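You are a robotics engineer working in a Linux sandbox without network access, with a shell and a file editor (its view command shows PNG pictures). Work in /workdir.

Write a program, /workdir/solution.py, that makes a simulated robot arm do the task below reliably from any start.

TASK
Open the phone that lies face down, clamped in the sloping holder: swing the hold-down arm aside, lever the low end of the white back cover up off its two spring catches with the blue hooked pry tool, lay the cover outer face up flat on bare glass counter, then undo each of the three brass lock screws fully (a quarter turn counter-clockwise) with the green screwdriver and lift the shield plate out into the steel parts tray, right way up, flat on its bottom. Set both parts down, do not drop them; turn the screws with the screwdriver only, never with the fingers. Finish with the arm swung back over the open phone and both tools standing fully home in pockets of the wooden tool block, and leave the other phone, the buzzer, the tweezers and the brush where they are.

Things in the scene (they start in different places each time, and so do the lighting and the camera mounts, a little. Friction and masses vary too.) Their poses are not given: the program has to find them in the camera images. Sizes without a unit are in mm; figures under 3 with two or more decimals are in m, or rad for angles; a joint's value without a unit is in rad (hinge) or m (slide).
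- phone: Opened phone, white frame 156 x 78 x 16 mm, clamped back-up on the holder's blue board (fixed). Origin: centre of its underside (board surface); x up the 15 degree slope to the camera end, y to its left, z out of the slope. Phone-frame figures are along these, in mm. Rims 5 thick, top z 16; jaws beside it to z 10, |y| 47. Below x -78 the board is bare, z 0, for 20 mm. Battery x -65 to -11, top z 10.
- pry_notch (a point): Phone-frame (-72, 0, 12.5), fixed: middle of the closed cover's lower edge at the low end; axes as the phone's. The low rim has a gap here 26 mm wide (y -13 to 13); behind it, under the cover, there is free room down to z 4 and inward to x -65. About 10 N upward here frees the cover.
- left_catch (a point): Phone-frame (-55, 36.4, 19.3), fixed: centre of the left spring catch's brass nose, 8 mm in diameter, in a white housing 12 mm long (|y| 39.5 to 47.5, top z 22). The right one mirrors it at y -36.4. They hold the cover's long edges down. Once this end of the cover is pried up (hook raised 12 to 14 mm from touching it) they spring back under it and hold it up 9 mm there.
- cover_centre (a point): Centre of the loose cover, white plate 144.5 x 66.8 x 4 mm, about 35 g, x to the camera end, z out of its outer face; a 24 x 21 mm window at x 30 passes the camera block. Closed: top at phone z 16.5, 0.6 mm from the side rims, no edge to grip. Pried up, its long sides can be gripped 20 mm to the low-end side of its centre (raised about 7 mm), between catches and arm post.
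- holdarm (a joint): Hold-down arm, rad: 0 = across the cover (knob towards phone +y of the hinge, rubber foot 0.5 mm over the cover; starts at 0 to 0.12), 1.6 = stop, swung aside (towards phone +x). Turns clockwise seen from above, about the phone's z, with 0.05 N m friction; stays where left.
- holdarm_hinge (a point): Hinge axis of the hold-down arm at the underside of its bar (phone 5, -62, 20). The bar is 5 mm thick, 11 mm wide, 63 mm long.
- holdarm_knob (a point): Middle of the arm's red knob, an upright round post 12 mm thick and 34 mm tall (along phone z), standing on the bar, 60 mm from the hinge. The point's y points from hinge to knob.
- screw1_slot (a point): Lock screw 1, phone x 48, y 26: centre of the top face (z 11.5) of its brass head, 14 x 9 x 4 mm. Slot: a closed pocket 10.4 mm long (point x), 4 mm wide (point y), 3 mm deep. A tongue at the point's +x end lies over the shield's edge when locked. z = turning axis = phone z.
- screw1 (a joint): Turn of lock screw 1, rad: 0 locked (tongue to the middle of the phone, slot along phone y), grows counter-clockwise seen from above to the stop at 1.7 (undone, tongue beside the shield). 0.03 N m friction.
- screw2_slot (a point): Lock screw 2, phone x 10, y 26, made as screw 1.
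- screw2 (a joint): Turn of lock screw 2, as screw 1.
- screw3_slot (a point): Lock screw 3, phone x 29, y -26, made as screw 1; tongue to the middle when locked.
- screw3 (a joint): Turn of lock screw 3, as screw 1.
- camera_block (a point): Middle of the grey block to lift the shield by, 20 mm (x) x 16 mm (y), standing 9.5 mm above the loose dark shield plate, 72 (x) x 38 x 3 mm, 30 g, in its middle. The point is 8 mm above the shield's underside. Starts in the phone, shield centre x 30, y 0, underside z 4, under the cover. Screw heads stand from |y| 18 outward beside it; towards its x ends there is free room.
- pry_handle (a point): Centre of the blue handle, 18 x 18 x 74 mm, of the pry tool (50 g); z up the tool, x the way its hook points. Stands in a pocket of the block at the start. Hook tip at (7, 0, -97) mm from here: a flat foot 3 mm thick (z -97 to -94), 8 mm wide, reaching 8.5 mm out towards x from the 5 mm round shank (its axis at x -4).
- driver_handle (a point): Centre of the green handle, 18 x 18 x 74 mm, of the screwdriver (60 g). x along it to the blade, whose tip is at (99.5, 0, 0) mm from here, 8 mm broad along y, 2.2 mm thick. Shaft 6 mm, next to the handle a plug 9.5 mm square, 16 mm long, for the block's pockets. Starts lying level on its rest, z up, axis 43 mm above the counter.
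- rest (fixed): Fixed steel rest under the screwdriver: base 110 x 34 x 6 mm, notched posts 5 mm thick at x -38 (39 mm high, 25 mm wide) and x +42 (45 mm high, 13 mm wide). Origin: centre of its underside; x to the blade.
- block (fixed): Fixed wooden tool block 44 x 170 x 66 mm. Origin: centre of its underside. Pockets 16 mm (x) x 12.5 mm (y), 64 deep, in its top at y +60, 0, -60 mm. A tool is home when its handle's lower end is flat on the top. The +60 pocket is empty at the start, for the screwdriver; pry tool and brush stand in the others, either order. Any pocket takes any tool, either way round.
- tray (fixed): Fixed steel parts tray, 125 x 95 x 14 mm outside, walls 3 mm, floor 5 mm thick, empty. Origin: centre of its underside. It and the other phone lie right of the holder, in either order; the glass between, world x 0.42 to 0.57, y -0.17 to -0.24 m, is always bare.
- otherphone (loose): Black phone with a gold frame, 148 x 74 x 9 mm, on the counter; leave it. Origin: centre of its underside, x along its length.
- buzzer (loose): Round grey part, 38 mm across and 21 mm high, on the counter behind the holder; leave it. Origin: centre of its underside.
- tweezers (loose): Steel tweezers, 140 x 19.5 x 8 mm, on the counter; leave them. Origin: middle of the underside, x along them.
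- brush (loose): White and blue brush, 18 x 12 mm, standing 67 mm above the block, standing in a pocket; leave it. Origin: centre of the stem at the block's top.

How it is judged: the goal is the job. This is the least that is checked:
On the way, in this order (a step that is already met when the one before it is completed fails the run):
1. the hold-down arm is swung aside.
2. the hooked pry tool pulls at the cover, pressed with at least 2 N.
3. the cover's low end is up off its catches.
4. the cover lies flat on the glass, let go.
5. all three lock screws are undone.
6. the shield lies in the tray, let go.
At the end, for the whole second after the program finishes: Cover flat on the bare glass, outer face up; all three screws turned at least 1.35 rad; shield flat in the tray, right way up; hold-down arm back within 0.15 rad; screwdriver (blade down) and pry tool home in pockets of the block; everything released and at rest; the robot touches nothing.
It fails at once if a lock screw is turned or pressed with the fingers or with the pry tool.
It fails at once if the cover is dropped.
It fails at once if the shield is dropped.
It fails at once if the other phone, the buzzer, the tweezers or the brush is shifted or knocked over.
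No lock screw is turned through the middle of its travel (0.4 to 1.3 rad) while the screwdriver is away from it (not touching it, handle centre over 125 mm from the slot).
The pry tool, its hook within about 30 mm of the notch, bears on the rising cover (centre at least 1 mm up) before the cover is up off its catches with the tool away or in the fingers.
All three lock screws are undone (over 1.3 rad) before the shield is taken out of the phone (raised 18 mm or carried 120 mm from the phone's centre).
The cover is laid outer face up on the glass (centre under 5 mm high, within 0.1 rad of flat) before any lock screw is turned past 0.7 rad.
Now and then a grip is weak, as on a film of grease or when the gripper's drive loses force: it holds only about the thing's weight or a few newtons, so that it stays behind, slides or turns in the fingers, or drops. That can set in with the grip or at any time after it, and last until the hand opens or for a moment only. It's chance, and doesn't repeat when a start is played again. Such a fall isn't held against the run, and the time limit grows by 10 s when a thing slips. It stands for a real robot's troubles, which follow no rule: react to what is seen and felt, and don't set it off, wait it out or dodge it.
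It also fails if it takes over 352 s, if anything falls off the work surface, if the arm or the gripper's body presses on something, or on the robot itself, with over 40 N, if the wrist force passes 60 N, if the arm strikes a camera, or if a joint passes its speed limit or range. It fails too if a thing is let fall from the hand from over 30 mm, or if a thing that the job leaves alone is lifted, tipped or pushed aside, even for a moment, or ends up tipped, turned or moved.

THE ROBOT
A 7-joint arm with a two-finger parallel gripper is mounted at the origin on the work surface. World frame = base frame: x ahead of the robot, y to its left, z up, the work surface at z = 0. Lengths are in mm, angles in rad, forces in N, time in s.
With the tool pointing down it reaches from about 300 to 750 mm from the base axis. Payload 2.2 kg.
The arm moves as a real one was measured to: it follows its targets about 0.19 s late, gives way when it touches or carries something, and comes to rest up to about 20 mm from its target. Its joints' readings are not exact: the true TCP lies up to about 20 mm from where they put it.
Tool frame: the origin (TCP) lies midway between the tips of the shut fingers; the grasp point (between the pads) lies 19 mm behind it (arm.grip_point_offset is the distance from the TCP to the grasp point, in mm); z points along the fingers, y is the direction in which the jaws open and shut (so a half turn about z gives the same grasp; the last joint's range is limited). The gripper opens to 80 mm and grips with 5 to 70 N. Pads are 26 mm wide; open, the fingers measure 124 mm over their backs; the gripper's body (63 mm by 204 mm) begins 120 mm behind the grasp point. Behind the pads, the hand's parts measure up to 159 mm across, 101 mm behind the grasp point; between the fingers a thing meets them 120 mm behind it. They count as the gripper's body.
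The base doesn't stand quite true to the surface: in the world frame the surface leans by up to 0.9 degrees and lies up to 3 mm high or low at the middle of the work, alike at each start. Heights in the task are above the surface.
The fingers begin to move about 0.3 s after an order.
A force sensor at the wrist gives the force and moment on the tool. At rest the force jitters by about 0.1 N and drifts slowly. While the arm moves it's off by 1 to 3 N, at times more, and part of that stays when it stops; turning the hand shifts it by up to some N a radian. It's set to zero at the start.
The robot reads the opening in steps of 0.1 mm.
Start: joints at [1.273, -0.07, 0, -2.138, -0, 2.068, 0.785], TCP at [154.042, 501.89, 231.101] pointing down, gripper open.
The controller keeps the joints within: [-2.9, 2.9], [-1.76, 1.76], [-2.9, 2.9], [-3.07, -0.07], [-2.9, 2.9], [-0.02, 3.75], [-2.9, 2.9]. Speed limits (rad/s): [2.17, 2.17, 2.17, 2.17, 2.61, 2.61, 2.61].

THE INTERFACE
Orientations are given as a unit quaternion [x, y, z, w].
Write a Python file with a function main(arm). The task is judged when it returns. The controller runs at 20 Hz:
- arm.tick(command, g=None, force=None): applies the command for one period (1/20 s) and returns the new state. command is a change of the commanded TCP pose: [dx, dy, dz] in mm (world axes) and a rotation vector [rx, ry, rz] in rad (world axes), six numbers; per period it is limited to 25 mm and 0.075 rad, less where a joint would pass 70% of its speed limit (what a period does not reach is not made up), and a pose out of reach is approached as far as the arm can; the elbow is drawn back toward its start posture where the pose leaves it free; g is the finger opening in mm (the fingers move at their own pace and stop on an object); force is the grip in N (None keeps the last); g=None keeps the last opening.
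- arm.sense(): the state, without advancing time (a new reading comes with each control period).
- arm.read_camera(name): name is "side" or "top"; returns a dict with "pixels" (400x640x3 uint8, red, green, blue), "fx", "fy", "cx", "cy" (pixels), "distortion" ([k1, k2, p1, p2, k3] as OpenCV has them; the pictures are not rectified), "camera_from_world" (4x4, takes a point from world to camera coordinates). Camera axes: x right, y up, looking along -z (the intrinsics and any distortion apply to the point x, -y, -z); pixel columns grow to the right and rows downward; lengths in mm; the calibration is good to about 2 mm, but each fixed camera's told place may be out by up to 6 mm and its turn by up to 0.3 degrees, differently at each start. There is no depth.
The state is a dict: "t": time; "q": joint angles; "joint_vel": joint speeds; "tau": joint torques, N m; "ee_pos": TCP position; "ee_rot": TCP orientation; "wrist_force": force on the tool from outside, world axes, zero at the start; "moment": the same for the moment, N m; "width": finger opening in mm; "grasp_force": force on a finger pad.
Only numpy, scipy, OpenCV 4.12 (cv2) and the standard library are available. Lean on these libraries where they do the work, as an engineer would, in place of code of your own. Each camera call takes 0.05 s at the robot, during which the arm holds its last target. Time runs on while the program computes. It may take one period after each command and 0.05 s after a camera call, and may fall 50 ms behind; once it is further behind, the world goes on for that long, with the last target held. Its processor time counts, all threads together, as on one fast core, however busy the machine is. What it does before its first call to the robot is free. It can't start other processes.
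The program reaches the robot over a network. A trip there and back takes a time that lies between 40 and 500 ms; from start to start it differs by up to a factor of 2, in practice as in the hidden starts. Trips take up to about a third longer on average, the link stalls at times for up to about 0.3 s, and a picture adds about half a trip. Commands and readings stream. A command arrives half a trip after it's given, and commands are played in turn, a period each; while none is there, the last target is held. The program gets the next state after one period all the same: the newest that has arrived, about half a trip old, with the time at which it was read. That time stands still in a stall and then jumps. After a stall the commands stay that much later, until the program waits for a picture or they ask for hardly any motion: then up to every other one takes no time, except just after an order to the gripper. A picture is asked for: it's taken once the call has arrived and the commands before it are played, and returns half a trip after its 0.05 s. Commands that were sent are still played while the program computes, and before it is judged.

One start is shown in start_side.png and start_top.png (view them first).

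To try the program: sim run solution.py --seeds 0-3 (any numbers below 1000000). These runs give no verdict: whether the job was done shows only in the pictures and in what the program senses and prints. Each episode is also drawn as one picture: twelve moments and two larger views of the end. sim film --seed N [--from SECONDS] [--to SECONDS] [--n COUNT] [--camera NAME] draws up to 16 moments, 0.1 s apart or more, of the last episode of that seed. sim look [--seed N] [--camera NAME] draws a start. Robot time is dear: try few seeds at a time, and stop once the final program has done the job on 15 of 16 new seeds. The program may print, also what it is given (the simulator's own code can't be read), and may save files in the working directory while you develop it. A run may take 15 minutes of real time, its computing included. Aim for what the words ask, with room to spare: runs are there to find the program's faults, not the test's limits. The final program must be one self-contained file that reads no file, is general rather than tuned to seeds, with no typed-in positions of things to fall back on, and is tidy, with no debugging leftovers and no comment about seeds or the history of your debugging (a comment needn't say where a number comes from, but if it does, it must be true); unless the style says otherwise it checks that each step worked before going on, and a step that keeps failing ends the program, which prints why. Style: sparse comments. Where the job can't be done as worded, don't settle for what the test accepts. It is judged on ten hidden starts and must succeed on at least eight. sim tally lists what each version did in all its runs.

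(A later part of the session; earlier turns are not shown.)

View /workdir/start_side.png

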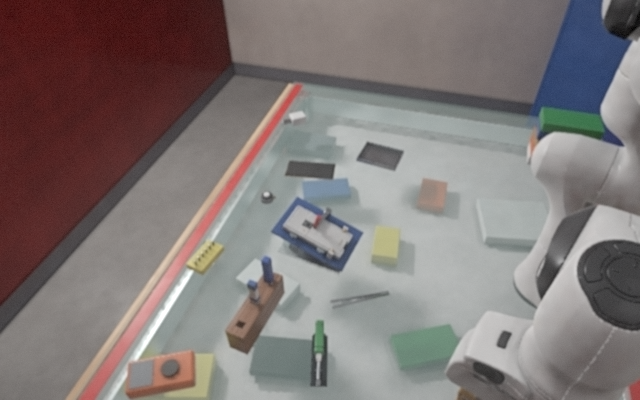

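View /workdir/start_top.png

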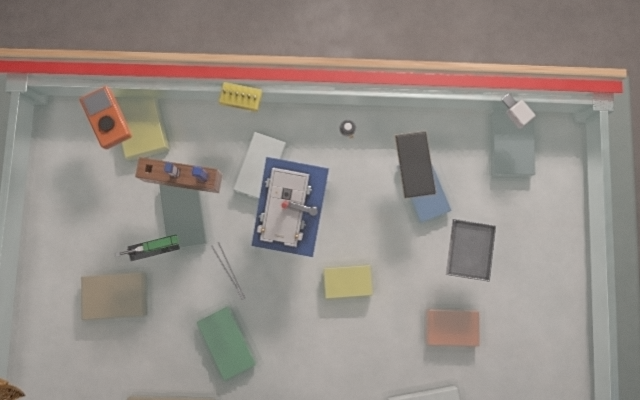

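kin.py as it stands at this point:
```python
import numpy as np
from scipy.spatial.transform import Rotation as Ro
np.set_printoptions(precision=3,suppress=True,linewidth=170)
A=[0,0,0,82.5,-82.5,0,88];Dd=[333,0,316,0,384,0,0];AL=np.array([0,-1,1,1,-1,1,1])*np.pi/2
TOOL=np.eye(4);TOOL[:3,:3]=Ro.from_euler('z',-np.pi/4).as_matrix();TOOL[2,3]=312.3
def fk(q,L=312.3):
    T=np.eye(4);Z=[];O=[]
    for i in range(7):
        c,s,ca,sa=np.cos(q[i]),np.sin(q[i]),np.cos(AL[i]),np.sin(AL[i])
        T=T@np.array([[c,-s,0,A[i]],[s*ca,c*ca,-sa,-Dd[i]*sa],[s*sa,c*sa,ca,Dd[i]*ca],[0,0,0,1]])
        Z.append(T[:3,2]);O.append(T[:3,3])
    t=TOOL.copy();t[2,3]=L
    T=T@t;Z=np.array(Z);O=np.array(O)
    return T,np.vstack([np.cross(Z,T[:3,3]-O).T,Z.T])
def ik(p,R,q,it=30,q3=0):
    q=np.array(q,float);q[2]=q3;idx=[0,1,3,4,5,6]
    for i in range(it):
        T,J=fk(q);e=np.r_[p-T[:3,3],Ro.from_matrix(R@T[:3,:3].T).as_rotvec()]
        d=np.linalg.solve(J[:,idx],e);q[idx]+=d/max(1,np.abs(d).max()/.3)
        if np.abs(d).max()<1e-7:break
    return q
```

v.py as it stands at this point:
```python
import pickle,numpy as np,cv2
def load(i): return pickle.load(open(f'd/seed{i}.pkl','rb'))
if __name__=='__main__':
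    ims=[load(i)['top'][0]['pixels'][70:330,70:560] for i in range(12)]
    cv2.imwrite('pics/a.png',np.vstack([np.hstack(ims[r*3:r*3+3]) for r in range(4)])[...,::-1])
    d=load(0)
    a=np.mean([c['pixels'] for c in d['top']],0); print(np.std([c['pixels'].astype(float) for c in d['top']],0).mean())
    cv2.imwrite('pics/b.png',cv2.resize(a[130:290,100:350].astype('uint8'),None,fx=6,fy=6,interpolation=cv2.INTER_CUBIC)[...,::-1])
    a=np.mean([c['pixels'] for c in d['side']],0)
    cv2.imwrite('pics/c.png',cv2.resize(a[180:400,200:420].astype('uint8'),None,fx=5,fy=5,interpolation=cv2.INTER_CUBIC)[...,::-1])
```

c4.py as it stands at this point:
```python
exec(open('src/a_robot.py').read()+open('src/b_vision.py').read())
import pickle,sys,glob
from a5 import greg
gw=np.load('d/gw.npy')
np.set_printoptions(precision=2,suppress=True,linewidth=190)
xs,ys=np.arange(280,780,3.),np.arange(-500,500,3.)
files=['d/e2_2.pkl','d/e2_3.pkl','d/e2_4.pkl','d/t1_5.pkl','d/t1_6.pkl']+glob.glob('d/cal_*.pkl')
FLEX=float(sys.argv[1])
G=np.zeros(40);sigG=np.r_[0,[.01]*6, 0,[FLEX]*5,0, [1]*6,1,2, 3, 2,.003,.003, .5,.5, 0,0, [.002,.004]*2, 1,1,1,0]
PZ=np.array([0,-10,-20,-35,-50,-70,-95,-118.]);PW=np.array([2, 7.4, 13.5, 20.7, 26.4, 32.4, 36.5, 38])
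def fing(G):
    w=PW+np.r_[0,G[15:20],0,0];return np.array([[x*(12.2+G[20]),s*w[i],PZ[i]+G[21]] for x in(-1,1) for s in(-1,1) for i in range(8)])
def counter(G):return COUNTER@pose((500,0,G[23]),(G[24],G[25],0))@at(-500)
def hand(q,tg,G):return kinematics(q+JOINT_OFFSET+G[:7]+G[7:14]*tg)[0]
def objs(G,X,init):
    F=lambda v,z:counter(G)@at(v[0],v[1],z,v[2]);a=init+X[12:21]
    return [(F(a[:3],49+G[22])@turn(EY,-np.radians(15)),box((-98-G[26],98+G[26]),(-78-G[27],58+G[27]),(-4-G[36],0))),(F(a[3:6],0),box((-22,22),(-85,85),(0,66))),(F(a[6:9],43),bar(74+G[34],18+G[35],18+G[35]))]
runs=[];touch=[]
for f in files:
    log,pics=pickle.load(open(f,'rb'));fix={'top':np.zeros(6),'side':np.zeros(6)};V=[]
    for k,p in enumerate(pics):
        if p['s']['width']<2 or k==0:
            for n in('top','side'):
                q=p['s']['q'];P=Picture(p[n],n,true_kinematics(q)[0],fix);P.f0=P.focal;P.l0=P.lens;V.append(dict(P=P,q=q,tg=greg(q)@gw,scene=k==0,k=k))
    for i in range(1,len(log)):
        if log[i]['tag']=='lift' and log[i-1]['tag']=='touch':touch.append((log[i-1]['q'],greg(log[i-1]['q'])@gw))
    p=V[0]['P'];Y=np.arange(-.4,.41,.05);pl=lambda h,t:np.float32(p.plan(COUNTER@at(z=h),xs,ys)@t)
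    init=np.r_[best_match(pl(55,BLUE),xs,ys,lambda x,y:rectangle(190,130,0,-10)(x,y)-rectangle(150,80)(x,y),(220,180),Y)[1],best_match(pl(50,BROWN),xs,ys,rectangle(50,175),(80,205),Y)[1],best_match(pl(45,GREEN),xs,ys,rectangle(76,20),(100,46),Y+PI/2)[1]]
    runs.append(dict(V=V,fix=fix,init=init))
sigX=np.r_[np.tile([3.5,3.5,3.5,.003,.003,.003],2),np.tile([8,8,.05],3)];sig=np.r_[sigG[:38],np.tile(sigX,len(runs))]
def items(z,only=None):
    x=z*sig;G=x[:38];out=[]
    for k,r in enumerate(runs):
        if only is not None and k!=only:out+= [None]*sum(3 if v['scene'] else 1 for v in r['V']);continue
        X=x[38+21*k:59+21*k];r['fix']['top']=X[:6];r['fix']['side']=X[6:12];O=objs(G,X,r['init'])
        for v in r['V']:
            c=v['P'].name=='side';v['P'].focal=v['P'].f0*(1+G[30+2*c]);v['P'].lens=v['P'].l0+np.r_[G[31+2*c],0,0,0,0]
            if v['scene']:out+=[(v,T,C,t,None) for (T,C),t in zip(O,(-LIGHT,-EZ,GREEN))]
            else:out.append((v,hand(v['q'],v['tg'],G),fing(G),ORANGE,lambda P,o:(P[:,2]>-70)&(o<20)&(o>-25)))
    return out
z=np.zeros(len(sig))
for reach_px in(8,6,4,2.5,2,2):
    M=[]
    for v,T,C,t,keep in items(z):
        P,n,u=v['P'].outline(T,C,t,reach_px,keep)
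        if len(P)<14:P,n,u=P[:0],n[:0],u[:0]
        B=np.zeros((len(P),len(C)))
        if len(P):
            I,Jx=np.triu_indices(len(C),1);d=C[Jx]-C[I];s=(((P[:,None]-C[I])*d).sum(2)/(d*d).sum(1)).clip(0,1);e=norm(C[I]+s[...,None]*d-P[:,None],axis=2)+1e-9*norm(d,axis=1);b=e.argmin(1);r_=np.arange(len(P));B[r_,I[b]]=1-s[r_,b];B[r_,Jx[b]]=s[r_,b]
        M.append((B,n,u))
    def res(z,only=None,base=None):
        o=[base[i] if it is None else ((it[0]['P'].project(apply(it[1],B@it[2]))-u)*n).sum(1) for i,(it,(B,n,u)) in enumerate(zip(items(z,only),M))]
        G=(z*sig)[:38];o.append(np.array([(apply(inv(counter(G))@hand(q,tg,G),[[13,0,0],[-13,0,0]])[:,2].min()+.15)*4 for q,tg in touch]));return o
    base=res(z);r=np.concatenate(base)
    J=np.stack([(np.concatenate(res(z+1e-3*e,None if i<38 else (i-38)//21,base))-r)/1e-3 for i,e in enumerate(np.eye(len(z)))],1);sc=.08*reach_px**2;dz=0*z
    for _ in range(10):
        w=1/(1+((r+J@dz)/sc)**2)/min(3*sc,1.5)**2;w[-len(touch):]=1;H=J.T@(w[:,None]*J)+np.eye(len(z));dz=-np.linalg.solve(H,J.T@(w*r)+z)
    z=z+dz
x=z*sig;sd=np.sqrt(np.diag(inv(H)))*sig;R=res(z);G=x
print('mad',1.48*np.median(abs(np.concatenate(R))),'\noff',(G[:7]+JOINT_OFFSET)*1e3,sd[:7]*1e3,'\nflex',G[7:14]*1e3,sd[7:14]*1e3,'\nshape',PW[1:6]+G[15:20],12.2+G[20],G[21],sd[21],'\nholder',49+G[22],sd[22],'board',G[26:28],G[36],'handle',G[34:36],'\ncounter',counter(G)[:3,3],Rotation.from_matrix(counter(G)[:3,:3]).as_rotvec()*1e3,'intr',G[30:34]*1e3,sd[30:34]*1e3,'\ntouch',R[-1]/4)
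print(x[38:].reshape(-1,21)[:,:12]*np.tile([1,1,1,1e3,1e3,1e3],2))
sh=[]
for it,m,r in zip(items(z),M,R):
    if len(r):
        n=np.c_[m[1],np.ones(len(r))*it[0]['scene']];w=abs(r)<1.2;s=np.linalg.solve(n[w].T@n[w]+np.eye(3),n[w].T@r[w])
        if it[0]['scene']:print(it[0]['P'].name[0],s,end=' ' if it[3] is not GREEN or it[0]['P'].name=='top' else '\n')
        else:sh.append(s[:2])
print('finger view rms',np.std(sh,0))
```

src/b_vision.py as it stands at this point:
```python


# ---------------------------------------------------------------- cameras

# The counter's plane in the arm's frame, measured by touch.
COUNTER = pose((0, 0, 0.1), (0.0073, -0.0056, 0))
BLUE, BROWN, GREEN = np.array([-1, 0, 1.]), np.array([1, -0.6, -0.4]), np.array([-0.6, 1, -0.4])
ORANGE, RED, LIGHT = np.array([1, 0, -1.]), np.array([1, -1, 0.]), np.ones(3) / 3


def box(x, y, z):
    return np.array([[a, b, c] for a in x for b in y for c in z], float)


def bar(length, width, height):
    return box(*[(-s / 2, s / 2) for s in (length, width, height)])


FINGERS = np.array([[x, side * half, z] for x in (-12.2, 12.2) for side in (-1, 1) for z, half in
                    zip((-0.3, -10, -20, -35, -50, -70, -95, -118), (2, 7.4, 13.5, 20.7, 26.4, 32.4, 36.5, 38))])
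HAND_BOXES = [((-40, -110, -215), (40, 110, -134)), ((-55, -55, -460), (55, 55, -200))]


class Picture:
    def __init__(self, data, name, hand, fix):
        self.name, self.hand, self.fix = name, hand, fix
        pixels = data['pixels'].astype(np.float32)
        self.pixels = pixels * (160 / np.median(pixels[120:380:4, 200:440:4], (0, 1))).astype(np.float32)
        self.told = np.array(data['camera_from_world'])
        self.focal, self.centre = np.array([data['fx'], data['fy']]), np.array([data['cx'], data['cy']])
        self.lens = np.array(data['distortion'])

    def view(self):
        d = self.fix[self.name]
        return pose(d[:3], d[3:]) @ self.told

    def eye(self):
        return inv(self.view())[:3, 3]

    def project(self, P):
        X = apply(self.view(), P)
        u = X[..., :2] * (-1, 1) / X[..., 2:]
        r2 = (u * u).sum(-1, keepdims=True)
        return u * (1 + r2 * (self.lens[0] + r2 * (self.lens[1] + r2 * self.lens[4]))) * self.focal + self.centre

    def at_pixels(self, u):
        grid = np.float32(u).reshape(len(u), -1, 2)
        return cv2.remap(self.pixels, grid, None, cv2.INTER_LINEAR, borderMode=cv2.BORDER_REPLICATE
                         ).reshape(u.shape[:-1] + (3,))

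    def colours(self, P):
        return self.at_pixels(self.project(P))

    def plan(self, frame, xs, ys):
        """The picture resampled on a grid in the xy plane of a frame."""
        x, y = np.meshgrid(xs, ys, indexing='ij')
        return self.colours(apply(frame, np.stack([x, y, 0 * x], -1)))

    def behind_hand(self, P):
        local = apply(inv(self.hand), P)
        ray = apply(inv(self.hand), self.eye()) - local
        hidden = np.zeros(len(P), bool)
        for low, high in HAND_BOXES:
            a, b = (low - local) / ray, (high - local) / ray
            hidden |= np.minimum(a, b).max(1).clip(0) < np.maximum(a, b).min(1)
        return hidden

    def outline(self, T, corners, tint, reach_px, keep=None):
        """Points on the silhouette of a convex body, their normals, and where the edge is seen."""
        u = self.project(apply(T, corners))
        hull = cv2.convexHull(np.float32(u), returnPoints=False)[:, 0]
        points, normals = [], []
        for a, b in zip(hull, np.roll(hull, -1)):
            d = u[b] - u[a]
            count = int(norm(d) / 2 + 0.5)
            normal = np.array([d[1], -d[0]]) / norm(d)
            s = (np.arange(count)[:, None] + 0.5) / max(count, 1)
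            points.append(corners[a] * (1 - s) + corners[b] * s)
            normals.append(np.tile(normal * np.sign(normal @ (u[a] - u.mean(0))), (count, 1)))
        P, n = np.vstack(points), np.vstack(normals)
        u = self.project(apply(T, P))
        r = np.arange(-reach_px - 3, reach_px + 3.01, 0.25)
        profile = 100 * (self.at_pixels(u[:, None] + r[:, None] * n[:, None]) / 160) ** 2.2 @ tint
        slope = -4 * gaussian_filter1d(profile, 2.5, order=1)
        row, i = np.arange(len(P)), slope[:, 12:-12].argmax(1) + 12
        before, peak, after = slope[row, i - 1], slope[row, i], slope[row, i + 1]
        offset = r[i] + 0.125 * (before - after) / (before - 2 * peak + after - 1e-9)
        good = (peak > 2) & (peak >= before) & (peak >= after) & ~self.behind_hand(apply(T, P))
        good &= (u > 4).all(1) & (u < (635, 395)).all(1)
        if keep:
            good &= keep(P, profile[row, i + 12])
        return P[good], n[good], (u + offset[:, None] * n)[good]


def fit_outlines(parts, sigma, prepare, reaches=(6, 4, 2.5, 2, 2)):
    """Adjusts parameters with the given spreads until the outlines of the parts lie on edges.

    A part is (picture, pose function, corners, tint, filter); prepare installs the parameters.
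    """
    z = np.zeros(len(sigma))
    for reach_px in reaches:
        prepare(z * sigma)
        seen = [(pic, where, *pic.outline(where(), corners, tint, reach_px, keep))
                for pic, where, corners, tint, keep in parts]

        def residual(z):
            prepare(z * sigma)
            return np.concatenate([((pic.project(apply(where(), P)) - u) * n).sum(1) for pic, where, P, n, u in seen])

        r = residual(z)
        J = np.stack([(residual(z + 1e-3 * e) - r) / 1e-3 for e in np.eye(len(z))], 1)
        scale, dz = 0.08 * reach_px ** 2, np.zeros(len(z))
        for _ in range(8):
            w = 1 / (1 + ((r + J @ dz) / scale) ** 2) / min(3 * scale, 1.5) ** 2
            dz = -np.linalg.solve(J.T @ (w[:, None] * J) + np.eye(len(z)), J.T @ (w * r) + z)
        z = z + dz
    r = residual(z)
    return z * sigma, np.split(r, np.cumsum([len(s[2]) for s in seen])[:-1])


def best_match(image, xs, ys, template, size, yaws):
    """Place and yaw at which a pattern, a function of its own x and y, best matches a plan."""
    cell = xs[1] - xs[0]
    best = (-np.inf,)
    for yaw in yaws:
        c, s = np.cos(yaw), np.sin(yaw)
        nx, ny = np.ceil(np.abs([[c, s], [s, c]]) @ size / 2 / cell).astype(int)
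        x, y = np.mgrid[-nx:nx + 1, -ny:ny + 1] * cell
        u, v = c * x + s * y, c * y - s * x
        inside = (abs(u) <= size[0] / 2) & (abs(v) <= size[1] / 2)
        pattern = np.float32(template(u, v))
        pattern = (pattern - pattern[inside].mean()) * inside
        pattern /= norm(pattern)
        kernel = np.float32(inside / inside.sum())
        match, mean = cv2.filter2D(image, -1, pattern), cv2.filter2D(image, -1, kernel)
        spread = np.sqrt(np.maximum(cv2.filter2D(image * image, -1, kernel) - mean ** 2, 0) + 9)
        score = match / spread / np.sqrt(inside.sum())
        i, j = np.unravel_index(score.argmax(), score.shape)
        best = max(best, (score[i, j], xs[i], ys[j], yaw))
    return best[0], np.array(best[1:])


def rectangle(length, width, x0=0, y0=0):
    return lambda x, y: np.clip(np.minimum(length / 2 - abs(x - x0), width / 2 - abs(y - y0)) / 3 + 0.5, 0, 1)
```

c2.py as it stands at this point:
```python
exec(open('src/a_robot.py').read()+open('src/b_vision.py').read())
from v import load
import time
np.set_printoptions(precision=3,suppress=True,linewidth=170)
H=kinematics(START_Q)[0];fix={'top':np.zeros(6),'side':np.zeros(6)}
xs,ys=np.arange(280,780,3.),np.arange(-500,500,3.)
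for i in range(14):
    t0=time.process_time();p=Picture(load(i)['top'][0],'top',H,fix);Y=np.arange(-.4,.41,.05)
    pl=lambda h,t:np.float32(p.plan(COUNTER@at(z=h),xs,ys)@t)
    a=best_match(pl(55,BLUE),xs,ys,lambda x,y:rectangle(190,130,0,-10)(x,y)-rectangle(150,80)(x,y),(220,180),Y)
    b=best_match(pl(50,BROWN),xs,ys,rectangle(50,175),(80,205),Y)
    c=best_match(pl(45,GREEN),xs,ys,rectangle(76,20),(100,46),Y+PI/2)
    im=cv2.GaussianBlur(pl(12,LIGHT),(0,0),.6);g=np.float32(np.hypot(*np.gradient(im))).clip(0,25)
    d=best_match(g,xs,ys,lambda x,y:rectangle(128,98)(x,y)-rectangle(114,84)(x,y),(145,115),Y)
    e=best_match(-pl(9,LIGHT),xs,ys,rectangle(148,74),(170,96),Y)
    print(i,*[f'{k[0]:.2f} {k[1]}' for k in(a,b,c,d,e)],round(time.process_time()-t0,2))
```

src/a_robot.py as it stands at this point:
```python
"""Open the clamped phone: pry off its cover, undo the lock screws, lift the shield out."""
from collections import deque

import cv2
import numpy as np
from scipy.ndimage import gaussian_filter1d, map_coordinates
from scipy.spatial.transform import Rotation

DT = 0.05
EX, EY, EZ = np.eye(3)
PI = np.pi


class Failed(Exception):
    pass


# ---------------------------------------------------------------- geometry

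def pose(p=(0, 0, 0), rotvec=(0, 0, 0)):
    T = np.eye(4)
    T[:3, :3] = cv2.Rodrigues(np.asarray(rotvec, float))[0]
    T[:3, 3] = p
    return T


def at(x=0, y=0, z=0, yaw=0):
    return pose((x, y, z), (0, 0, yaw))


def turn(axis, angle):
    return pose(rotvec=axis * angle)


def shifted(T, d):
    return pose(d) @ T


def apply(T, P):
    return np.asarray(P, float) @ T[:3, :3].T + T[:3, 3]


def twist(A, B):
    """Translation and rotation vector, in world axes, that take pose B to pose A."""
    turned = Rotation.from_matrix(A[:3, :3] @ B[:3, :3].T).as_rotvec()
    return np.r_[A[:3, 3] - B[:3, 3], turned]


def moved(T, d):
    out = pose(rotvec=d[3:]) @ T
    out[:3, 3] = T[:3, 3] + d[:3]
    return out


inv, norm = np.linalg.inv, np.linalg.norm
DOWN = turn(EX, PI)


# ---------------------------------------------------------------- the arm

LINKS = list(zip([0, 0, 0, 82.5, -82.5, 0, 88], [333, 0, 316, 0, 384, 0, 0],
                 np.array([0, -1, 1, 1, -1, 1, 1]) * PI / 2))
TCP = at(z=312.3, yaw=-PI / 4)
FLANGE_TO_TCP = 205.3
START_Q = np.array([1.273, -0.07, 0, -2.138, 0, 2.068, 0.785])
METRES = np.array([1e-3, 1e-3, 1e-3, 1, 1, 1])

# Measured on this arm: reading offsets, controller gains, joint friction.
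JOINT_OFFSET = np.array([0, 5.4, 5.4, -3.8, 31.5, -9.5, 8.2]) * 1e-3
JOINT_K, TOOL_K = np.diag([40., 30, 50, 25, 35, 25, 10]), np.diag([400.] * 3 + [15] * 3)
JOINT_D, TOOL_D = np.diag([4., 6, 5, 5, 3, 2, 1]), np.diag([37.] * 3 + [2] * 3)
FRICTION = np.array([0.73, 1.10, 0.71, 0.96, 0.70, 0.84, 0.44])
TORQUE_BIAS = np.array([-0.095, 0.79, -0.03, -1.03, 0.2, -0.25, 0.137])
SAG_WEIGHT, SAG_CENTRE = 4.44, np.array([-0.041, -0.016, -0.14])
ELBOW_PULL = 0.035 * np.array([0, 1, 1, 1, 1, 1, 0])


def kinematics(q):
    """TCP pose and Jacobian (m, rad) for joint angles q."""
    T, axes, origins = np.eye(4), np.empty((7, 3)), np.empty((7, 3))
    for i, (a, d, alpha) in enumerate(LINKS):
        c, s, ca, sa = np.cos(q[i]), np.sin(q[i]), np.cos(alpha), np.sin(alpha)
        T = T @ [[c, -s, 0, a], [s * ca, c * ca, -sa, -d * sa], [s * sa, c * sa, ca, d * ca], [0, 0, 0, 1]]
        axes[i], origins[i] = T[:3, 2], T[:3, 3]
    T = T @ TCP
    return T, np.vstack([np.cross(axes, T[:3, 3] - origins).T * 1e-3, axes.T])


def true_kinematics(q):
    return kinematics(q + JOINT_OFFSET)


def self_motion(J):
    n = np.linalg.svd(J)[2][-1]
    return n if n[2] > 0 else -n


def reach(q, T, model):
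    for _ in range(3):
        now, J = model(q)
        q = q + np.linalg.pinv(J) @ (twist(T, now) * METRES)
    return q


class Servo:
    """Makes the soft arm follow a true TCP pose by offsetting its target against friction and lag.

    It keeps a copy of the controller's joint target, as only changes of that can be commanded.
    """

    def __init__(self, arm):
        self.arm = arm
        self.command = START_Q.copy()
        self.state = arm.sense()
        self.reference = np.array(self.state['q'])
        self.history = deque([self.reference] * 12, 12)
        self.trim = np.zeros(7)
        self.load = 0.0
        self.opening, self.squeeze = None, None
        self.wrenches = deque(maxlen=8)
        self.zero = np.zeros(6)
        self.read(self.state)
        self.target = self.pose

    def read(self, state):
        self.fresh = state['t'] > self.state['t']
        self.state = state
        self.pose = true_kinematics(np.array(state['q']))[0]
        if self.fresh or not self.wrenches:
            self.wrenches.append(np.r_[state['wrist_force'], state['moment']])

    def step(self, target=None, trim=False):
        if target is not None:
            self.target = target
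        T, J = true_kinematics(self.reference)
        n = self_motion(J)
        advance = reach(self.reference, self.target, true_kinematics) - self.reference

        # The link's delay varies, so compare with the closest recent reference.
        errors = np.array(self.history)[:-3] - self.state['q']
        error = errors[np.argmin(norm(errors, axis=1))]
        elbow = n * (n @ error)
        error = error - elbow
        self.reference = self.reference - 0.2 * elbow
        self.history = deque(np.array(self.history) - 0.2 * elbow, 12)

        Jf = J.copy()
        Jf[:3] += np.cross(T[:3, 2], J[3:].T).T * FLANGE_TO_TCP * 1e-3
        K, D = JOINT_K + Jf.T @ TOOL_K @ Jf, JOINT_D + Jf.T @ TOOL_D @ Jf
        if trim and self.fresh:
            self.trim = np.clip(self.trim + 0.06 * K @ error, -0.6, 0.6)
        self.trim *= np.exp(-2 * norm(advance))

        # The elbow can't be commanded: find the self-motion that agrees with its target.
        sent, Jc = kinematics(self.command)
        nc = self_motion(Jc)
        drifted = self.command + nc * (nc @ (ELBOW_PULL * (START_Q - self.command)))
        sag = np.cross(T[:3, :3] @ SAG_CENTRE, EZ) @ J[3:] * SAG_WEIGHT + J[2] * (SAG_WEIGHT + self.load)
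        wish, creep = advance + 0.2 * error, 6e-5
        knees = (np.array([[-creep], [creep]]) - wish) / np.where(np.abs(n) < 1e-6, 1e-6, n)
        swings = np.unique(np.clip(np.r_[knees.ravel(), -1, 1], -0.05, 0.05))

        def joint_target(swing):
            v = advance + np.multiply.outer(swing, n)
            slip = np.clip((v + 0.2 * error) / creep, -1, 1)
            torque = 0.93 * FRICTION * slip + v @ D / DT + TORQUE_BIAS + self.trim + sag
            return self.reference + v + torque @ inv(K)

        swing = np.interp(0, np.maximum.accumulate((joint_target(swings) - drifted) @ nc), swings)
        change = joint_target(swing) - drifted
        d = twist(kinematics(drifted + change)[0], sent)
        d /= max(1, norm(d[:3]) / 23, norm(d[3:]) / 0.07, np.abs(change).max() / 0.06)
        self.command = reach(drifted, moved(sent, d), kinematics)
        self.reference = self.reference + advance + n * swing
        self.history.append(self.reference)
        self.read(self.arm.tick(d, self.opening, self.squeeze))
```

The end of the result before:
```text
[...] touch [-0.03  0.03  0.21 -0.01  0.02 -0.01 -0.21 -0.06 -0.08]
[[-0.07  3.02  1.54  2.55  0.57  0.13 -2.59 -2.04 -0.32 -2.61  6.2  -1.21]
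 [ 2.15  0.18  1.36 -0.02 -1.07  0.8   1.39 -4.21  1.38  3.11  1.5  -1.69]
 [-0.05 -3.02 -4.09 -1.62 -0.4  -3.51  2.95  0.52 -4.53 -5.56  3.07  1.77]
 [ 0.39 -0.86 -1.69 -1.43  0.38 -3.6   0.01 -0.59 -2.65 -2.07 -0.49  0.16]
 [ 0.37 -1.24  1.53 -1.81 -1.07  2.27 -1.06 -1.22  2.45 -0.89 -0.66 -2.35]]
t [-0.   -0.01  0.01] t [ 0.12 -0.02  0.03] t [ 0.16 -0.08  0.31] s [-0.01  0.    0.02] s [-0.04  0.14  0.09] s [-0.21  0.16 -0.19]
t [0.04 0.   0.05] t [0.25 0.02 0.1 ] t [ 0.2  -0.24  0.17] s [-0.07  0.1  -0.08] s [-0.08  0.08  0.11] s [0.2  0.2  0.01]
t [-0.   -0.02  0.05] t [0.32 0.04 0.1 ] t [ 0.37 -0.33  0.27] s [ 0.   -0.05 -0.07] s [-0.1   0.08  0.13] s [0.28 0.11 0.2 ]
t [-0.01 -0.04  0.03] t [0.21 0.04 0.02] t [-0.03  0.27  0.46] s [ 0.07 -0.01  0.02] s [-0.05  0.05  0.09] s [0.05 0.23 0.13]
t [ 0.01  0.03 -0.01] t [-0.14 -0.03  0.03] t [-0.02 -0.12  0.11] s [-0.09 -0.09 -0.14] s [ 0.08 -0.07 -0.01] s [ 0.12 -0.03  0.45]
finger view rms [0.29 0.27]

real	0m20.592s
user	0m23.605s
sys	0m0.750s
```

```bash
cd /workdir; python3 - <<'E'
s=open('src/b_vision.py').read()
s=s.replace("profile = 100 * (self.at_pixels(u[:, None] + r[:, None] * n[:, None]) / 160) ** 2.2 @ tint","""profile = self.at_pixels(u[:, None] + r[:, None] * n[:, None])
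        if abs(tint.sum()) > 0.5:  # brightness edges are blurred in linear light
            profile = 100 * (profile / 160) ** 2.2
        profile = profile @ tint""")
s=s.replace("(peak > 2)","(peak > 3)")
open('src/b_vision.py','w').write(s)
E
python3 c4.py 0
```

```text
mad 0.26382743821838545 
off [  0.     7.39   5.04  -1.4   30.71 -12.75   7.37] [0.   0.65 0.86 0.76 0.7  0.87 4.55] 
flex [0. 0. 0. 0. 0. 0. 0.] [0. 0. 0. 0. 0. 0. 0.] 
shape [ 7.4  13.54 20.77 26.63 32.43] 11.92949954938956 -1.4482251810655462 0.33460554623319605 
holder 50.46842154746207 0.5026603641081221 board [-0.27 -0.16] 1.0046298367097863 handle [-1.27 -1.89] 
counter [ 0.    0.   -0.19] [ 7.09 -4.9   0.  ] intr [-1.07  3.85 -1.13  0.16] [1.26 3.02 1.29 3.77] 
touch [-0.05  0.04  0.21  0.    0.12  0.1  -0.23 -0.05  0.02]
[[-1.1   4.04  1.92  1.99  0.09 -0.34 -4.26 -3.35 -0.95 -0.18  4.92 -0.21]
 [ 1.15  1.3   1.91 -0.51 -1.52 -0.27 -1.61 -2.71  1.55  3.46 -0.95 -0.18]
 [-0.46 -1.1  -3.56 -2.91 -0.34 -4.38  0.12 -0.96 -4.68 -2.94  0.77  3.34]
 [-0.7   0.33 -1.1  -1.06 -0.03 -2.97  1.14 -0.59 -2.09 -0.62  1.84  1.36]
 [-0.28 -0.87  1.5  -1.47 -0.5   1.86 -1.74 -1.34  3.96 -0.16 -0.61 -3.07]]
t [-0.02 -0.02 -0.01] t [-0.06 -0.04  0.02] t [-0.38  0.24  0.19] s [ 0.   -0.01  0.04] s [ 0.02 -0.09  0.12] s [-0.24 -0.    0.22]
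t [ 0.02 -0.03  0.04] t [0.07 0.   0.13] t [-0.14  0.07 -0.1 ] s [ 0.01  0.02 -0.04] s [-0.   -0.2   0.18] s [-0.01  0.07  0.25]
t [-0.01 -0.03  0.04] t [0.17 0.02 0.1 ] t [ 0.02  0.04 -0.03] s [ 0.01 -0.04 -0.03] s [-0.02 -0.09  0.15] s [-0.15  0.17  0.5 ]
t [-0.01 -0.03  0.02] t [0.05 0.01 0.01] t [ 0.05  0.09 -0.03] s [ 0.05 -0.01  0.06] s [ 0.05 -0.08  0.11] s [-0.31 -0.29 -0.29]
t [ 0.04  0.03 -0.05] t [-0.18  0.01  0.03] t [-0.32 -0.12  0.04] s [-0.05 -0.02 -0.14] s [ 0.08 -0.19  0.02] s [0.09 0.1  0.13]
finger view rms [0.25 0.27]
```

```bash
cd /workdir; cat > c5.py <<'E'
exec(open('src/a_robot.py').read())
np.set_printoptions(precision=2,suppress=True,linewidth=190)
import kin
for p,tilt,L in[((470,25,120),-.262,86),((590,50,165),-.262,88),((590,260,100),0,60),((490,-200,5),0,0)]:
    T=pose(p,(0,tilt,0))@at(yaw=1.57)@DOWN;q=kin.ik(T[:3,3],T[:3,:3],[0,0,0,-2,0,2,-.7]);T,J=kinematics(q)
    sh=lambda l:np.vstack([J[:3]-np.cross(T[:3,2],J[3:].T).T*l*1e-3,J[3:]])
    Jf=sh(-205.3);K=JOINT_K+Jf.T@TOOL_K@Jf;Jt=sh(L)[:3];R=turn(EY,tilt)[:3,:3]
    print(q,'\n',R.T@Jt@inv(K)@Jt.T@R*1e3, 'check',kinematics(q)[0][:3,3])
E
python3 c5.py
```

```text
[ 0.056 -0.222  0.    -2.729 -0.04   2.769 -0.694] 
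 [[4.478 0.148 1.295]
 [0.148 2.582 0.069]
 [1.295 0.069 1.424]] check [470.  25. 120.]
[ 0.091  0.025  0.    -2.301 -0.045  2.586 -0.658] 
 [[4.385 0.136 1.11 ]
 [0.136 3.277 0.101]
 [1.11  0.101 1.774]] check [590.  50. 165.]
[ 0.415  0.423  0.    -1.82   0.     2.244 -0.37 ] 
 [[3.698 0.079 0.778]
 [0.079 3.555 0.343]
 [0.778 0.343 2.035]] check [590. 260. 100.]
[-0.388  0.316  0.    -2.298  0.     2.614 -1.172] 
 [[ 3.042 -0.192  0.829]
 [-0.192  2.649 -0.338]
 [ 0.829 -0.338  1.76 ]] check [ 490. -200.    5.]
```

```bash
cd /workdir; python3 - <<'E'
s=open('src/a_robot.py').read()
s=s.replace("[0, 5.4, 5.4, -3.8, 31.5, -9.5, 8.2]","[0, 7.4, 5.0, -1.4, 30.7, -12.7, 7.4]")
s=s.replace("FRICTION = np","JOINT_M, WRIST_MASS = np.diag([0.3, 0.6, 0.3, 0.1, 0.01, 0, 0.03]), 3.5\nFRICTION = np")
s=s.replace("        self.load = 0.0\n","        self.advance = np.zeros(7)\n        self.load, self.push, self.tip = 0.0, np.zeros(3), np.zeros(3)\n")
s=s.replace("""        Jf = J.copy()
        Jf[:3] += np.cross(T[:3, 2], J[3:].T).T * FLANGE_TO_TCP * 1e-3
""","""        def jacobian_at(point):
            return np.vstack([J[:3] - np.cross(T[:3, :3] @ point, J[3:].T).T * 1e-3, J[3:]])

        Jf = jacobian_at(FLANGE)
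""")
s=s.replace("FLANGE_TO_TCP = 205.3","FLANGE = np.array([0, 0, -205.3])").replace("np.array([-0.041, -0.016, -0.14])","np.array([-41, -16, -140])")
s=s.replace("        if trim and self.fresh:","        if trim and self.fresh and np.abs(self.state['joint_vel'][1::2]).max() < 0.012 and norm(error) < 0.015:")
s=s.replace("""        self.trim *= np.exp(-2 * norm(advance))
""","""        self.trim *= np.exp(-2 * norm(advance[:6]))
        inertia = (JOINT_M + WRIST_MASS * Jf[:3].T @ Jf[:3]) @ (advance - self.advance) / DT ** 2
        self.advance = advance
        steady = (TORQUE_BIAS + self.trim + inertia.clip(-3, 3) + SAG_WEIGHT * jacobian_at(SAG_CENTRE)[2]
                  + self.load * J[2] + self.push @ jacobian_at(self.tip)[:3])
""")
s=s.replace("        sag = np.cross(T[:3, :3] @ SAG_CENTRE, EZ) @ J[3:] * SAG_WEIGHT + J[2] * (SAG_WEIGHT + self.load)\n","")
s=s.replace("+ TORQUE_BIAS + self.trim + sag","+ steady")
s+='''

def to_coordinates(T):
    """Position, tilt from straight down, and a yaw unwrapped to suit the last joint's range."""
    axis = np.cross(-EZ, T[:3, 2])
    tilt = axis * np.arccos(np.clip(-T[2, 2], -1, 1)) / max(norm(axis), 1e-9)
    level = pose(rotvec=-tilt) @ T
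    yaw = (np.arctan2(level[1, 0], level[0, 0]) + 2.3) % (2 * PI) - 2.3
    return np.r_[T[:3, 3], tilt[:2], yaw]


def from_coordinates(c):
    return pose(c[:3], (c[3], c[4], 0)) @ at(yaw=c[5]) @ DOWN


def smooth(u):
    u = np.clip(u, 0, 1)
    return u ** 3 * (10 - 15 * u + 6 * u * u)


class Robot(Servo):
    def wrench(self, samples=2):
        return np.mean(list(self.wrenches)[-samples:], 0) - self.zero

    def force(self, samples=2):
        return self.wrench(samples)[:3]

    def tare(self):
        self.zero = self.zero + self.wrench(5)

    def width(self):
        return self.state['width']

    def wait(self, seconds):
        for _ in range(round(seconds / DT)):
            self.step()

    def move(self, *poses, speed=330, limit=None):
        """Blends through the poses. Stops and returns False if the force passes the limit."""
        points = np.array([to_coordinates(T) for T in (self.target, *poses)])
        legs = np.diff(points, axis=0)
        length = norm(legs[:, :3], axis=1)
        times = np.max([1.9 * length / speed, np.sqrt(length / 110), 0.35 + 0 * length,
                        1.9 * norm(legs[:, 3:5], axis=1) / 0.7, 1.9 * abs(legs[:, 5]) / 1.15], axis=0)
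        overlap = 0.3 * np.minimum(times[:-1], times[1:])
        starts = np.r_[0, np.cumsum(times[:-1] - overlap)]
        for t in np.arange(DT, starts[-1] + times[-1] + DT, DT):
            self.step(from_coordinates(points[0] + smooth((t - starts) / times) @ legs))
            if limit and norm(self.force()) > limit:
                self.relax()
                return False
        return True

    def relax(self):
        """Takes the pose the hand is held at as its target."""
        self.push = np.zeros(3)
        self.step(self.pose)

    def settle(self, tolerance=0.8, seconds=1.5):
        calm = 0
        for i in range(round(seconds / DT)):
            self.step(trim=i > 5)
            tip = np.r_[self.tip, 1]
            close = norm((self.pose - self.target) @ tip) < tolerance
            calm = calm + self.fresh if close and np.abs(self.state['joint_vel'][1::2]).max() < 0.015 else 0
            if calm >= 3:
                break
        self.tare()

    def touch(self, direction, distance, speed=12, force=1.5):
        """Advances until something pushes back; returns the hand's pose then, or None."""
        start, travel = self.target, 0
        for i in range(round((distance / speed + 3) / DT)):
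            travel = min(distance + 4, travel + speed * DT * min(1, (i + 1) / 3) * self.fresh)
            self.step(shifted(start, direction * travel))
            done = (self.pose - start)[:3, 3] @ direction
            if min(-self.force(1) @ direction, -self.force(3) @ direction * 1.5) > force:
                contact = self.pose
                self.step(shifted(start, direction * done))
                return contact
            if done > distance:
                break
        self.step(shifted(start, direction * done))
        return None

    def fingers(self, opening, squeeze=None, wait=True):
        """Orders an opening and returns the width at which the fingers stop."""
        self.opening, self.squeeze = opening, squeeze
        widths = deque(maxlen=4)
        for i in range(60 if wait else 0):
            self.step()
            if self.fresh:
                widths.append(self.width())
            if abs(self.width() - opening) < 1.5 or i > 16 and np.ptp(widths) < 0.15:
                break
        return self.width()
'''
open('src/a_robot.py','w').write(s)
s=open('src/b_vision.py').read()
s=s.replace("pose((0, 0, 0.1), (0.0073, -0.0056, 0))","pose((0, 0, -0.2), (0.0071, -0.0049, 0))").replace("measured by touch","measured by touch and sight")
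s=s.replace("""FINGERS = np.array([[x, side * half, z] for x in (-12.2, 12.2) for side in (-1, 1) for z, half in
                    zip((-0.3, -10, -20, -35, -50, -70, -95, -118), (2, 7.4, 13.5, 20.7, 26.4, 32.4, 36.5, 38))])""","""FINGERS = np.array([[x, side * half, z - 1.45] for x in (-11.9, 11.9) for side in (-1, 1) for z, half in
                    zip((0, -10, -20, -35, -50, -70, -95, -118), (2, 7.4, 13.5, 20.8, 26.6, 32.4, 36.5, 38))])""")
s+='''

# ---------------------------------------------------------------- the scene

SLOPE, BOARD_HEIGHT = np.radians(15), 50.5
BOARD = box((-97.7, 97.7), (-77.8, 57.8), (-5, 0))
BLOCK = box((-22, 22), (-85, 85), (0, 66))
HANDLE = bar(72.7, 16.1, 16.1)
XS, YS = np.arange(250, 800, 3.), np.arange(-520, 520, 3.)
YAWS = np.arange(-0.45, 0.46, 0.05)


def on_counter(place, height=0):
    return COUNTER @ at(place[0], place[1], height, place[2])


def counter_plan(picture, height, tint):
    return np.float32(picture.plan(COUNTER @ at(z=height), XS, YS) @ tint)


def find(name, image, template, size, least, yaws=YAWS):
    score, place = best_match(image, XS, YS, template, size, yaws)
    if score < least:
        raise Failed(f'cannot find the {name}')
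    return place


class Scene:
    """Where things stand, and the corrections to the cameras' told poses."""

    def __init__(self):
        self.fix = {'top': np.zeros(6), 'side': np.zeros(6)}

    def survey(self, top, side):
        self.pictures = top, side
        board, phone = rectangle(190, 136, 0, -10), rectangle(150, 80)
        self.places = np.array([
            find('holder', counter_plan(top, 55, BLUE), lambda x, y: board(x, y) - phone(x, y), (220, 180), 0.5),
            find('tool block', counter_plan(top, 50, BROWN), rectangle(50, 175), (80, 205), 0.45),
            find('screwdriver', counter_plan(top, 45, GREEN), rectangle(76, 20), (100, 46), 0.6, YAWS + PI / 2)])
        self.place(self.places)

    def place(self, places):
        self.phone = on_counter(places[0], BOARD_HEIGHT) @ turn(EY, -SLOPE)
        self.block = on_counter(places[1])
        self.driver = on_counter(places[2], 43)

    def register(self, finger_pictures):
        """Fits both cameras and the three fixtures to the first pictures and to views of the shut fingers."""
        def prepare(x):
            self.fix.update(top=x[:6], side=x[6:12])
            self.place(self.places + x[12:].reshape(3, 3))

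        def near_tips(P, beyond):
            return (P[:, 2] > -70) & (beyond < 20) & (beyond > -25)

        parts = []
        for pic in self.pictures:
            parts += [(pic, lambda: self.phone, BOARD, -LIGHT, None), (pic, lambda: self.block, BLOCK, -EZ, None),
                      (pic, lambda: self.driver, HANDLE, GREEN, None)]
        parts += [(pic, lambda pic=pic: pic.hand, FINGERS, ORANGE, near_tips) for pic in finger_pictures]
        sigma = np.r_[np.tile([3.5] * 3 + [0.003] * 3, 2), np.tile([8, 8, 0.05], 3)]
        _, residuals = fit_outlines(parts, sigma, prepare, (8, 6, 4, 2.5, 2, 2))
        for r in residuals[:2] + [np.concatenate(residuals[6:])]:
            if (abs(r) < 0.8).sum() < 35:
                raise Failed('the pictures do not agree with the model of the scene')
        top, side = self.pictures
        self.tray = self.find_tray(top, side)
        self.pry_pocket = max((0, -60), key=lambda y: self.blueness(side, y))

    def find_tray(self, top, side):
        rims = [np.hypot(*np.gradient(cv2.GaussianBlur(counter_plan(pic, 13, LIGHT), (0, 0), 0.6))).clip(0, 20)
                for pic in (top, side)]
        image = np.float32(np.sqrt(rims[0] * rims[1]) * (YS < self.phone[1, 3] - 110))
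        outer, inner = rectangle(129, 99), rectangle(114, 84)
        return on_counter(find('tray', image, lambda x, y: outer(x, y) - inner(x, y), (145, 115), 0.35))

    def blueness(self, picture, pocket):
        """The pry tool's handle is blue all the way down; the brush's stem is white."""
        colour = picture.colours(apply(self.block, [(0, pocket, z) for z in range(85, 112, 3)])).mean(0)
        return colour @ BLUE / colour.sum()

    def arm_angle(self, pictures):
        angles = np.arange(-0.1, 1.75, 0.02)
        points = np.array([apply(self.phone @ knob(a), [(0, 0, z) for z in range(30, 60, 4)]) for a in angles])
        return angles[sum((pic.colours(points) @ RED).mean(1) for pic in pictures).argmax()]


def knob(angle):
    """The knob's foot on the board's plane, in the phone's frame."""
    return at(5, -62, 0, -angle) @ at(y=60)
'''
open('src/b_vision.py','w').write(s)
E
cat > src/c_task.py <<'E'


# ---------------------------------------------------------------- the job

GRASP = at(z=18.9)


class Job:
    def __init__(self, arm):
        self.arm, self.robot, self.scene = arm, Robot(arm), Scene()

    def look(self, *names):
        data = [self.arm.read_camera(name) for name in names]
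        self.robot.read(self.arm.sense())
        return [Picture(d, name, self.robot.pose, self.scene.fix) for d, name in zip(data, names)]

    def survey(self):
        r, s = self.robot, self.scene
        r.fingers(0, 20, wait=False)
        s.survey(*self.look('top', 'side'))
        views = []
        for thing, offset, lean, names in ((s.driver, (20, 0, 130), -0.1, ('top',)),
                                           (s.phone, (-120, 60, 100), -0.55, ('top',)),
                                           (s.phone, (-60, 0, 110), 0.3, ('side',))):
            r.move(from_coordinates(np.r_[thing[:3, 3] + offset, lean, 0, PI / 2]))
            r.settle(2, 0.8)
            views += self.look(*names)
        s.register(views)
        self.knob_angle = s.arm_angle(s.pictures)

    def swing(self, goal):
        r, s = self.robot, self.scene

        def hand(angle, z):
            return s.phone @ knob(angle) @ at(z=z, yaw=PI / 2) @ DOWN

        start = self.knob_angle
        r.fingers(40, 10, wait=False)
        r.move(hand(start, 85), hand(start, 38))
        r.fingers(14)
        for u in np.linspace(0, 1, 60):
            r.step(hand(start + (goal - start) * smooth(u), 38))
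        r.wait(0.3)
        print('knob', r.fingers(8), twist(r.pose, r.target)[:3])
        r.fingers(36)
        r.move(hand(goal, 110))

    def take_pry(self):
        r, s = self.robot, self.scene
        grip = s.block @ at(0, s.pry_pocket, 66 + 37 + 8, PI / 2) @ DOWN @ GRASP
        r.fingers(40, wait=False)
        r.move(shifted(r.target, 50 * EZ), shifted(grip, 85 * EZ), grip)
        r.settle()
        print('grip', r.fingers(0, 60), r.force(), r.state['grasp_force'])
        r.move(shifted(grip, 110 * EZ))
        r.settle()
        print(r.force(5))
        self.look('top', 'side')
        r.move(s.phone @ at(-95, 0, 170, PI / 2) @ DOWN, s.phone @ at(-95, 0, 120, PI / 2) @ DOWN)
        r.settle()
        self.look('top', 'side')

    def run(self):
        self.survey()
        print(self.scene.pry_pocket, self.knob_angle, self.scene.tray[:3, 3], self.robot.state['t'])
        self.swing(1.62)
        self.take_pry()


def main(arm):
    try:
        Job(arm).run()
    except Failed as problem:
        print('Stopped:', problem)
E
cat > src/dev.py <<'E'


import pickle,os,sys
np.set_printoptions(precision=2,suppress=True,linewidth=200)
LOG=[];PICS=[];JOB=[]
_step=Servo.step
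def step(self,target=None,trim=False):
    _step(self,target,trim);f=sys._getframe(1);tag=[]
    while f and len(tag)<6:tag.append(f.f_code.co_name);f=f.f_back
    LOG.append(dict(self.state,qc=self.command,qr=self.reference,T=self.target,P=self.pose,trim=self.trim.copy(),tag='<'.join(tag),zero=self.zero,push=self.push,load=self.load))
Servo.step=step
_pi=Picture.__init__
def pinit(self,data,name,hand,fix):
    _pi(self,data,name,hand,fix);PICS.append(dict(data=data,name=name,hand=hand,t=JOB[0].robot.state['t'],s=JOB[0].robot.state))
Picture.__init__=pinit
_ji=Job.__init__
def jinit(self,arm):
    JOB.append(self);_ji(self,arm)
Job.__init__=jinit
_main=main
def main(arm):
    try:_main(arm)
    finally:
        s=JOB[0].scene;f='d/run_%d.pkl'%os.getpid()
        pickle.dump((LOG,PICS,{k:v for k,v in vars(s).items() if k!='pictures'}),open(f,'wb'));print('LOGFILE',f)
E
cat > go.sh <<'E'
#!/bin/bash
cd /workdir; cat src/a_robot.py src/b_vision.py src/c_task.py > solution.py; cat solution.py src/dev.py > t.py
sim run t.py --seeds $1 > out.txt 2>&1
awk '/^seed [0-9]+: /{s=$2;sub(":","",s)} /LOGFILE/{system("mv "$2" d/r"s".pkl");next} {print}' out.txt
E
chmod +x go.sh
cat > c6.py <<'E'
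exec(open('src/a_robot.py').read()+open('src/b_vision.py').read())
from v import load
np.set_printoptions(precision=2,suppress=True,linewidth=190)
H=kinematics(START_Q)[0]
for i in range(14):
    s=Scene();d=load(i);P=[Picture(d[n][0],n,H,s.fix) for n in('top','side')];s.survey(*P)
    try:s.register([])
    except Exception as e:pass
    print(i,s.find_tray(*P)[:2,3],[round(s.blueness(P[1],y),2) for y in(0,-60)],round(s.arm_angle(P),2))
E
python3 c6.py; ./go.sh 0-3
```

```text
0 [ 499. -361.] [np.float64(-0.04), np.float64(0.2)] 0.06
1 [ 667.   -247.01] [np.float64(0.14), np.float64(-0.02)] 0.12
2 [ 673.   -244.01] [np.float64(0.12), np.float64(-0.03)] 0.04
3 [ 670.   -262.01] [np.float64(-0.06), np.float64(0.16)] 0.1
4 [ 658. -256.] [np.float64(0.07), np.float64(-0.03)] 0.04
5 [ 457. -364.] [np.float64(0.17), np.float64(0.0)] 0.06
6 [ 475. -367.] [np.float64(0.21), np.float64(-0.0)] 0.12
7 [ 481. -373.] [np.float64(-0.05), np.float64(0.23)] 0.1
8 [ 658. -268.] [np.float64(0.06), np.float64(-0.03)] 0.08
9 [ 466. -370.] [np.float64(0.06), np.float64(-0.03)] 0.08
10 [ 487. -379.] [np.float64(0.04), np.float64(-0.02)] 0.06
11 [ 664.   -250.01] [np.float64(-0.05), np.float64(0.09)] 0.1
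12 [ 658. -256.] [np.float64(0.18), np.float64(0.02)] 0.08
13 [ 463. -376.] [np.float64(0.17), np.float64(-0.01)] 0.08
seed 0: ran (32.07 s, 0.81 s of it while the program computed)
  peaks (forces smoothed over 0.04 s; joint_speed as a share of its limit): {'wrist_N': 2.01, 'joint_speed': 0.45}
  printed:
    0 0.12000000000000002 [ 664.   -250.01    1.28] 8.8083
    knob 9.555 [0.82 1.55 0.3 ]
    grip 15.729 [-0.1  -0.07 -0.26] 59.99903691757936
    [0. 0. 0.]
seed 1: ran (30.4 s, 0.79 s of it while the program computed)
  peaks (forces smoothed over 0.04 s; joint_speed as a share of its limit): {'wrist_N': 2.53, 'joint_speed': 0.55}
  printed:
    -60 0.04000000000000001 [ 502.   -367.     -0.35] 8.4083
    knob 9.555 [1.64 1.66 1.03]
    grip 15.729 [0.13 0.08 0.14] 59.999422788205266
    [0. 0. 0.]
seed 2: ran (32.94 s, 0.82 s of it while the program computed)
  peaks (forces smoothed over 0.04 s; joint_speed as a share of its limit): {'wrist_N': 1.75, 'joint_speed': 0.57}
  printed:
    0 0.04000000000000001 [ 667.   -244.01    1.34] 9.2583
    knob 9.555 [0.18 1.49 0.05]
    grip 15.729 [0.21 0.15 0.12] 59.99990540498402
    [0. 0. 0.]
seed 3: ran (32.52 s, 0.79 s of it while the program computed)
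  peaks (forces smoothed over 0.04 s; joint_speed as a share of its limit): {'wrist_N': 1.75, 'joint_speed': 0.57}
  printed:
    -60 0.10000000000000003 [ 667.   -262.      1.21] 9.15
    knob 9.555 [0.46 1.52 0.02]
    grip 15.729 [ 0.03  0.1  -0.13] 59.99996497062966
    [0. 0. 0.]
seed 0 drawn, picture: /workdir/pics/film_25_0.png
seed 1 drawn, picture: /workdir/pics/film_25_1.png
seed 2 drawn, picture: /workdir/pics/film_25_2.png
seed 3 drawn, picture: /workdir/pics/film_25_3.png
4 run
```

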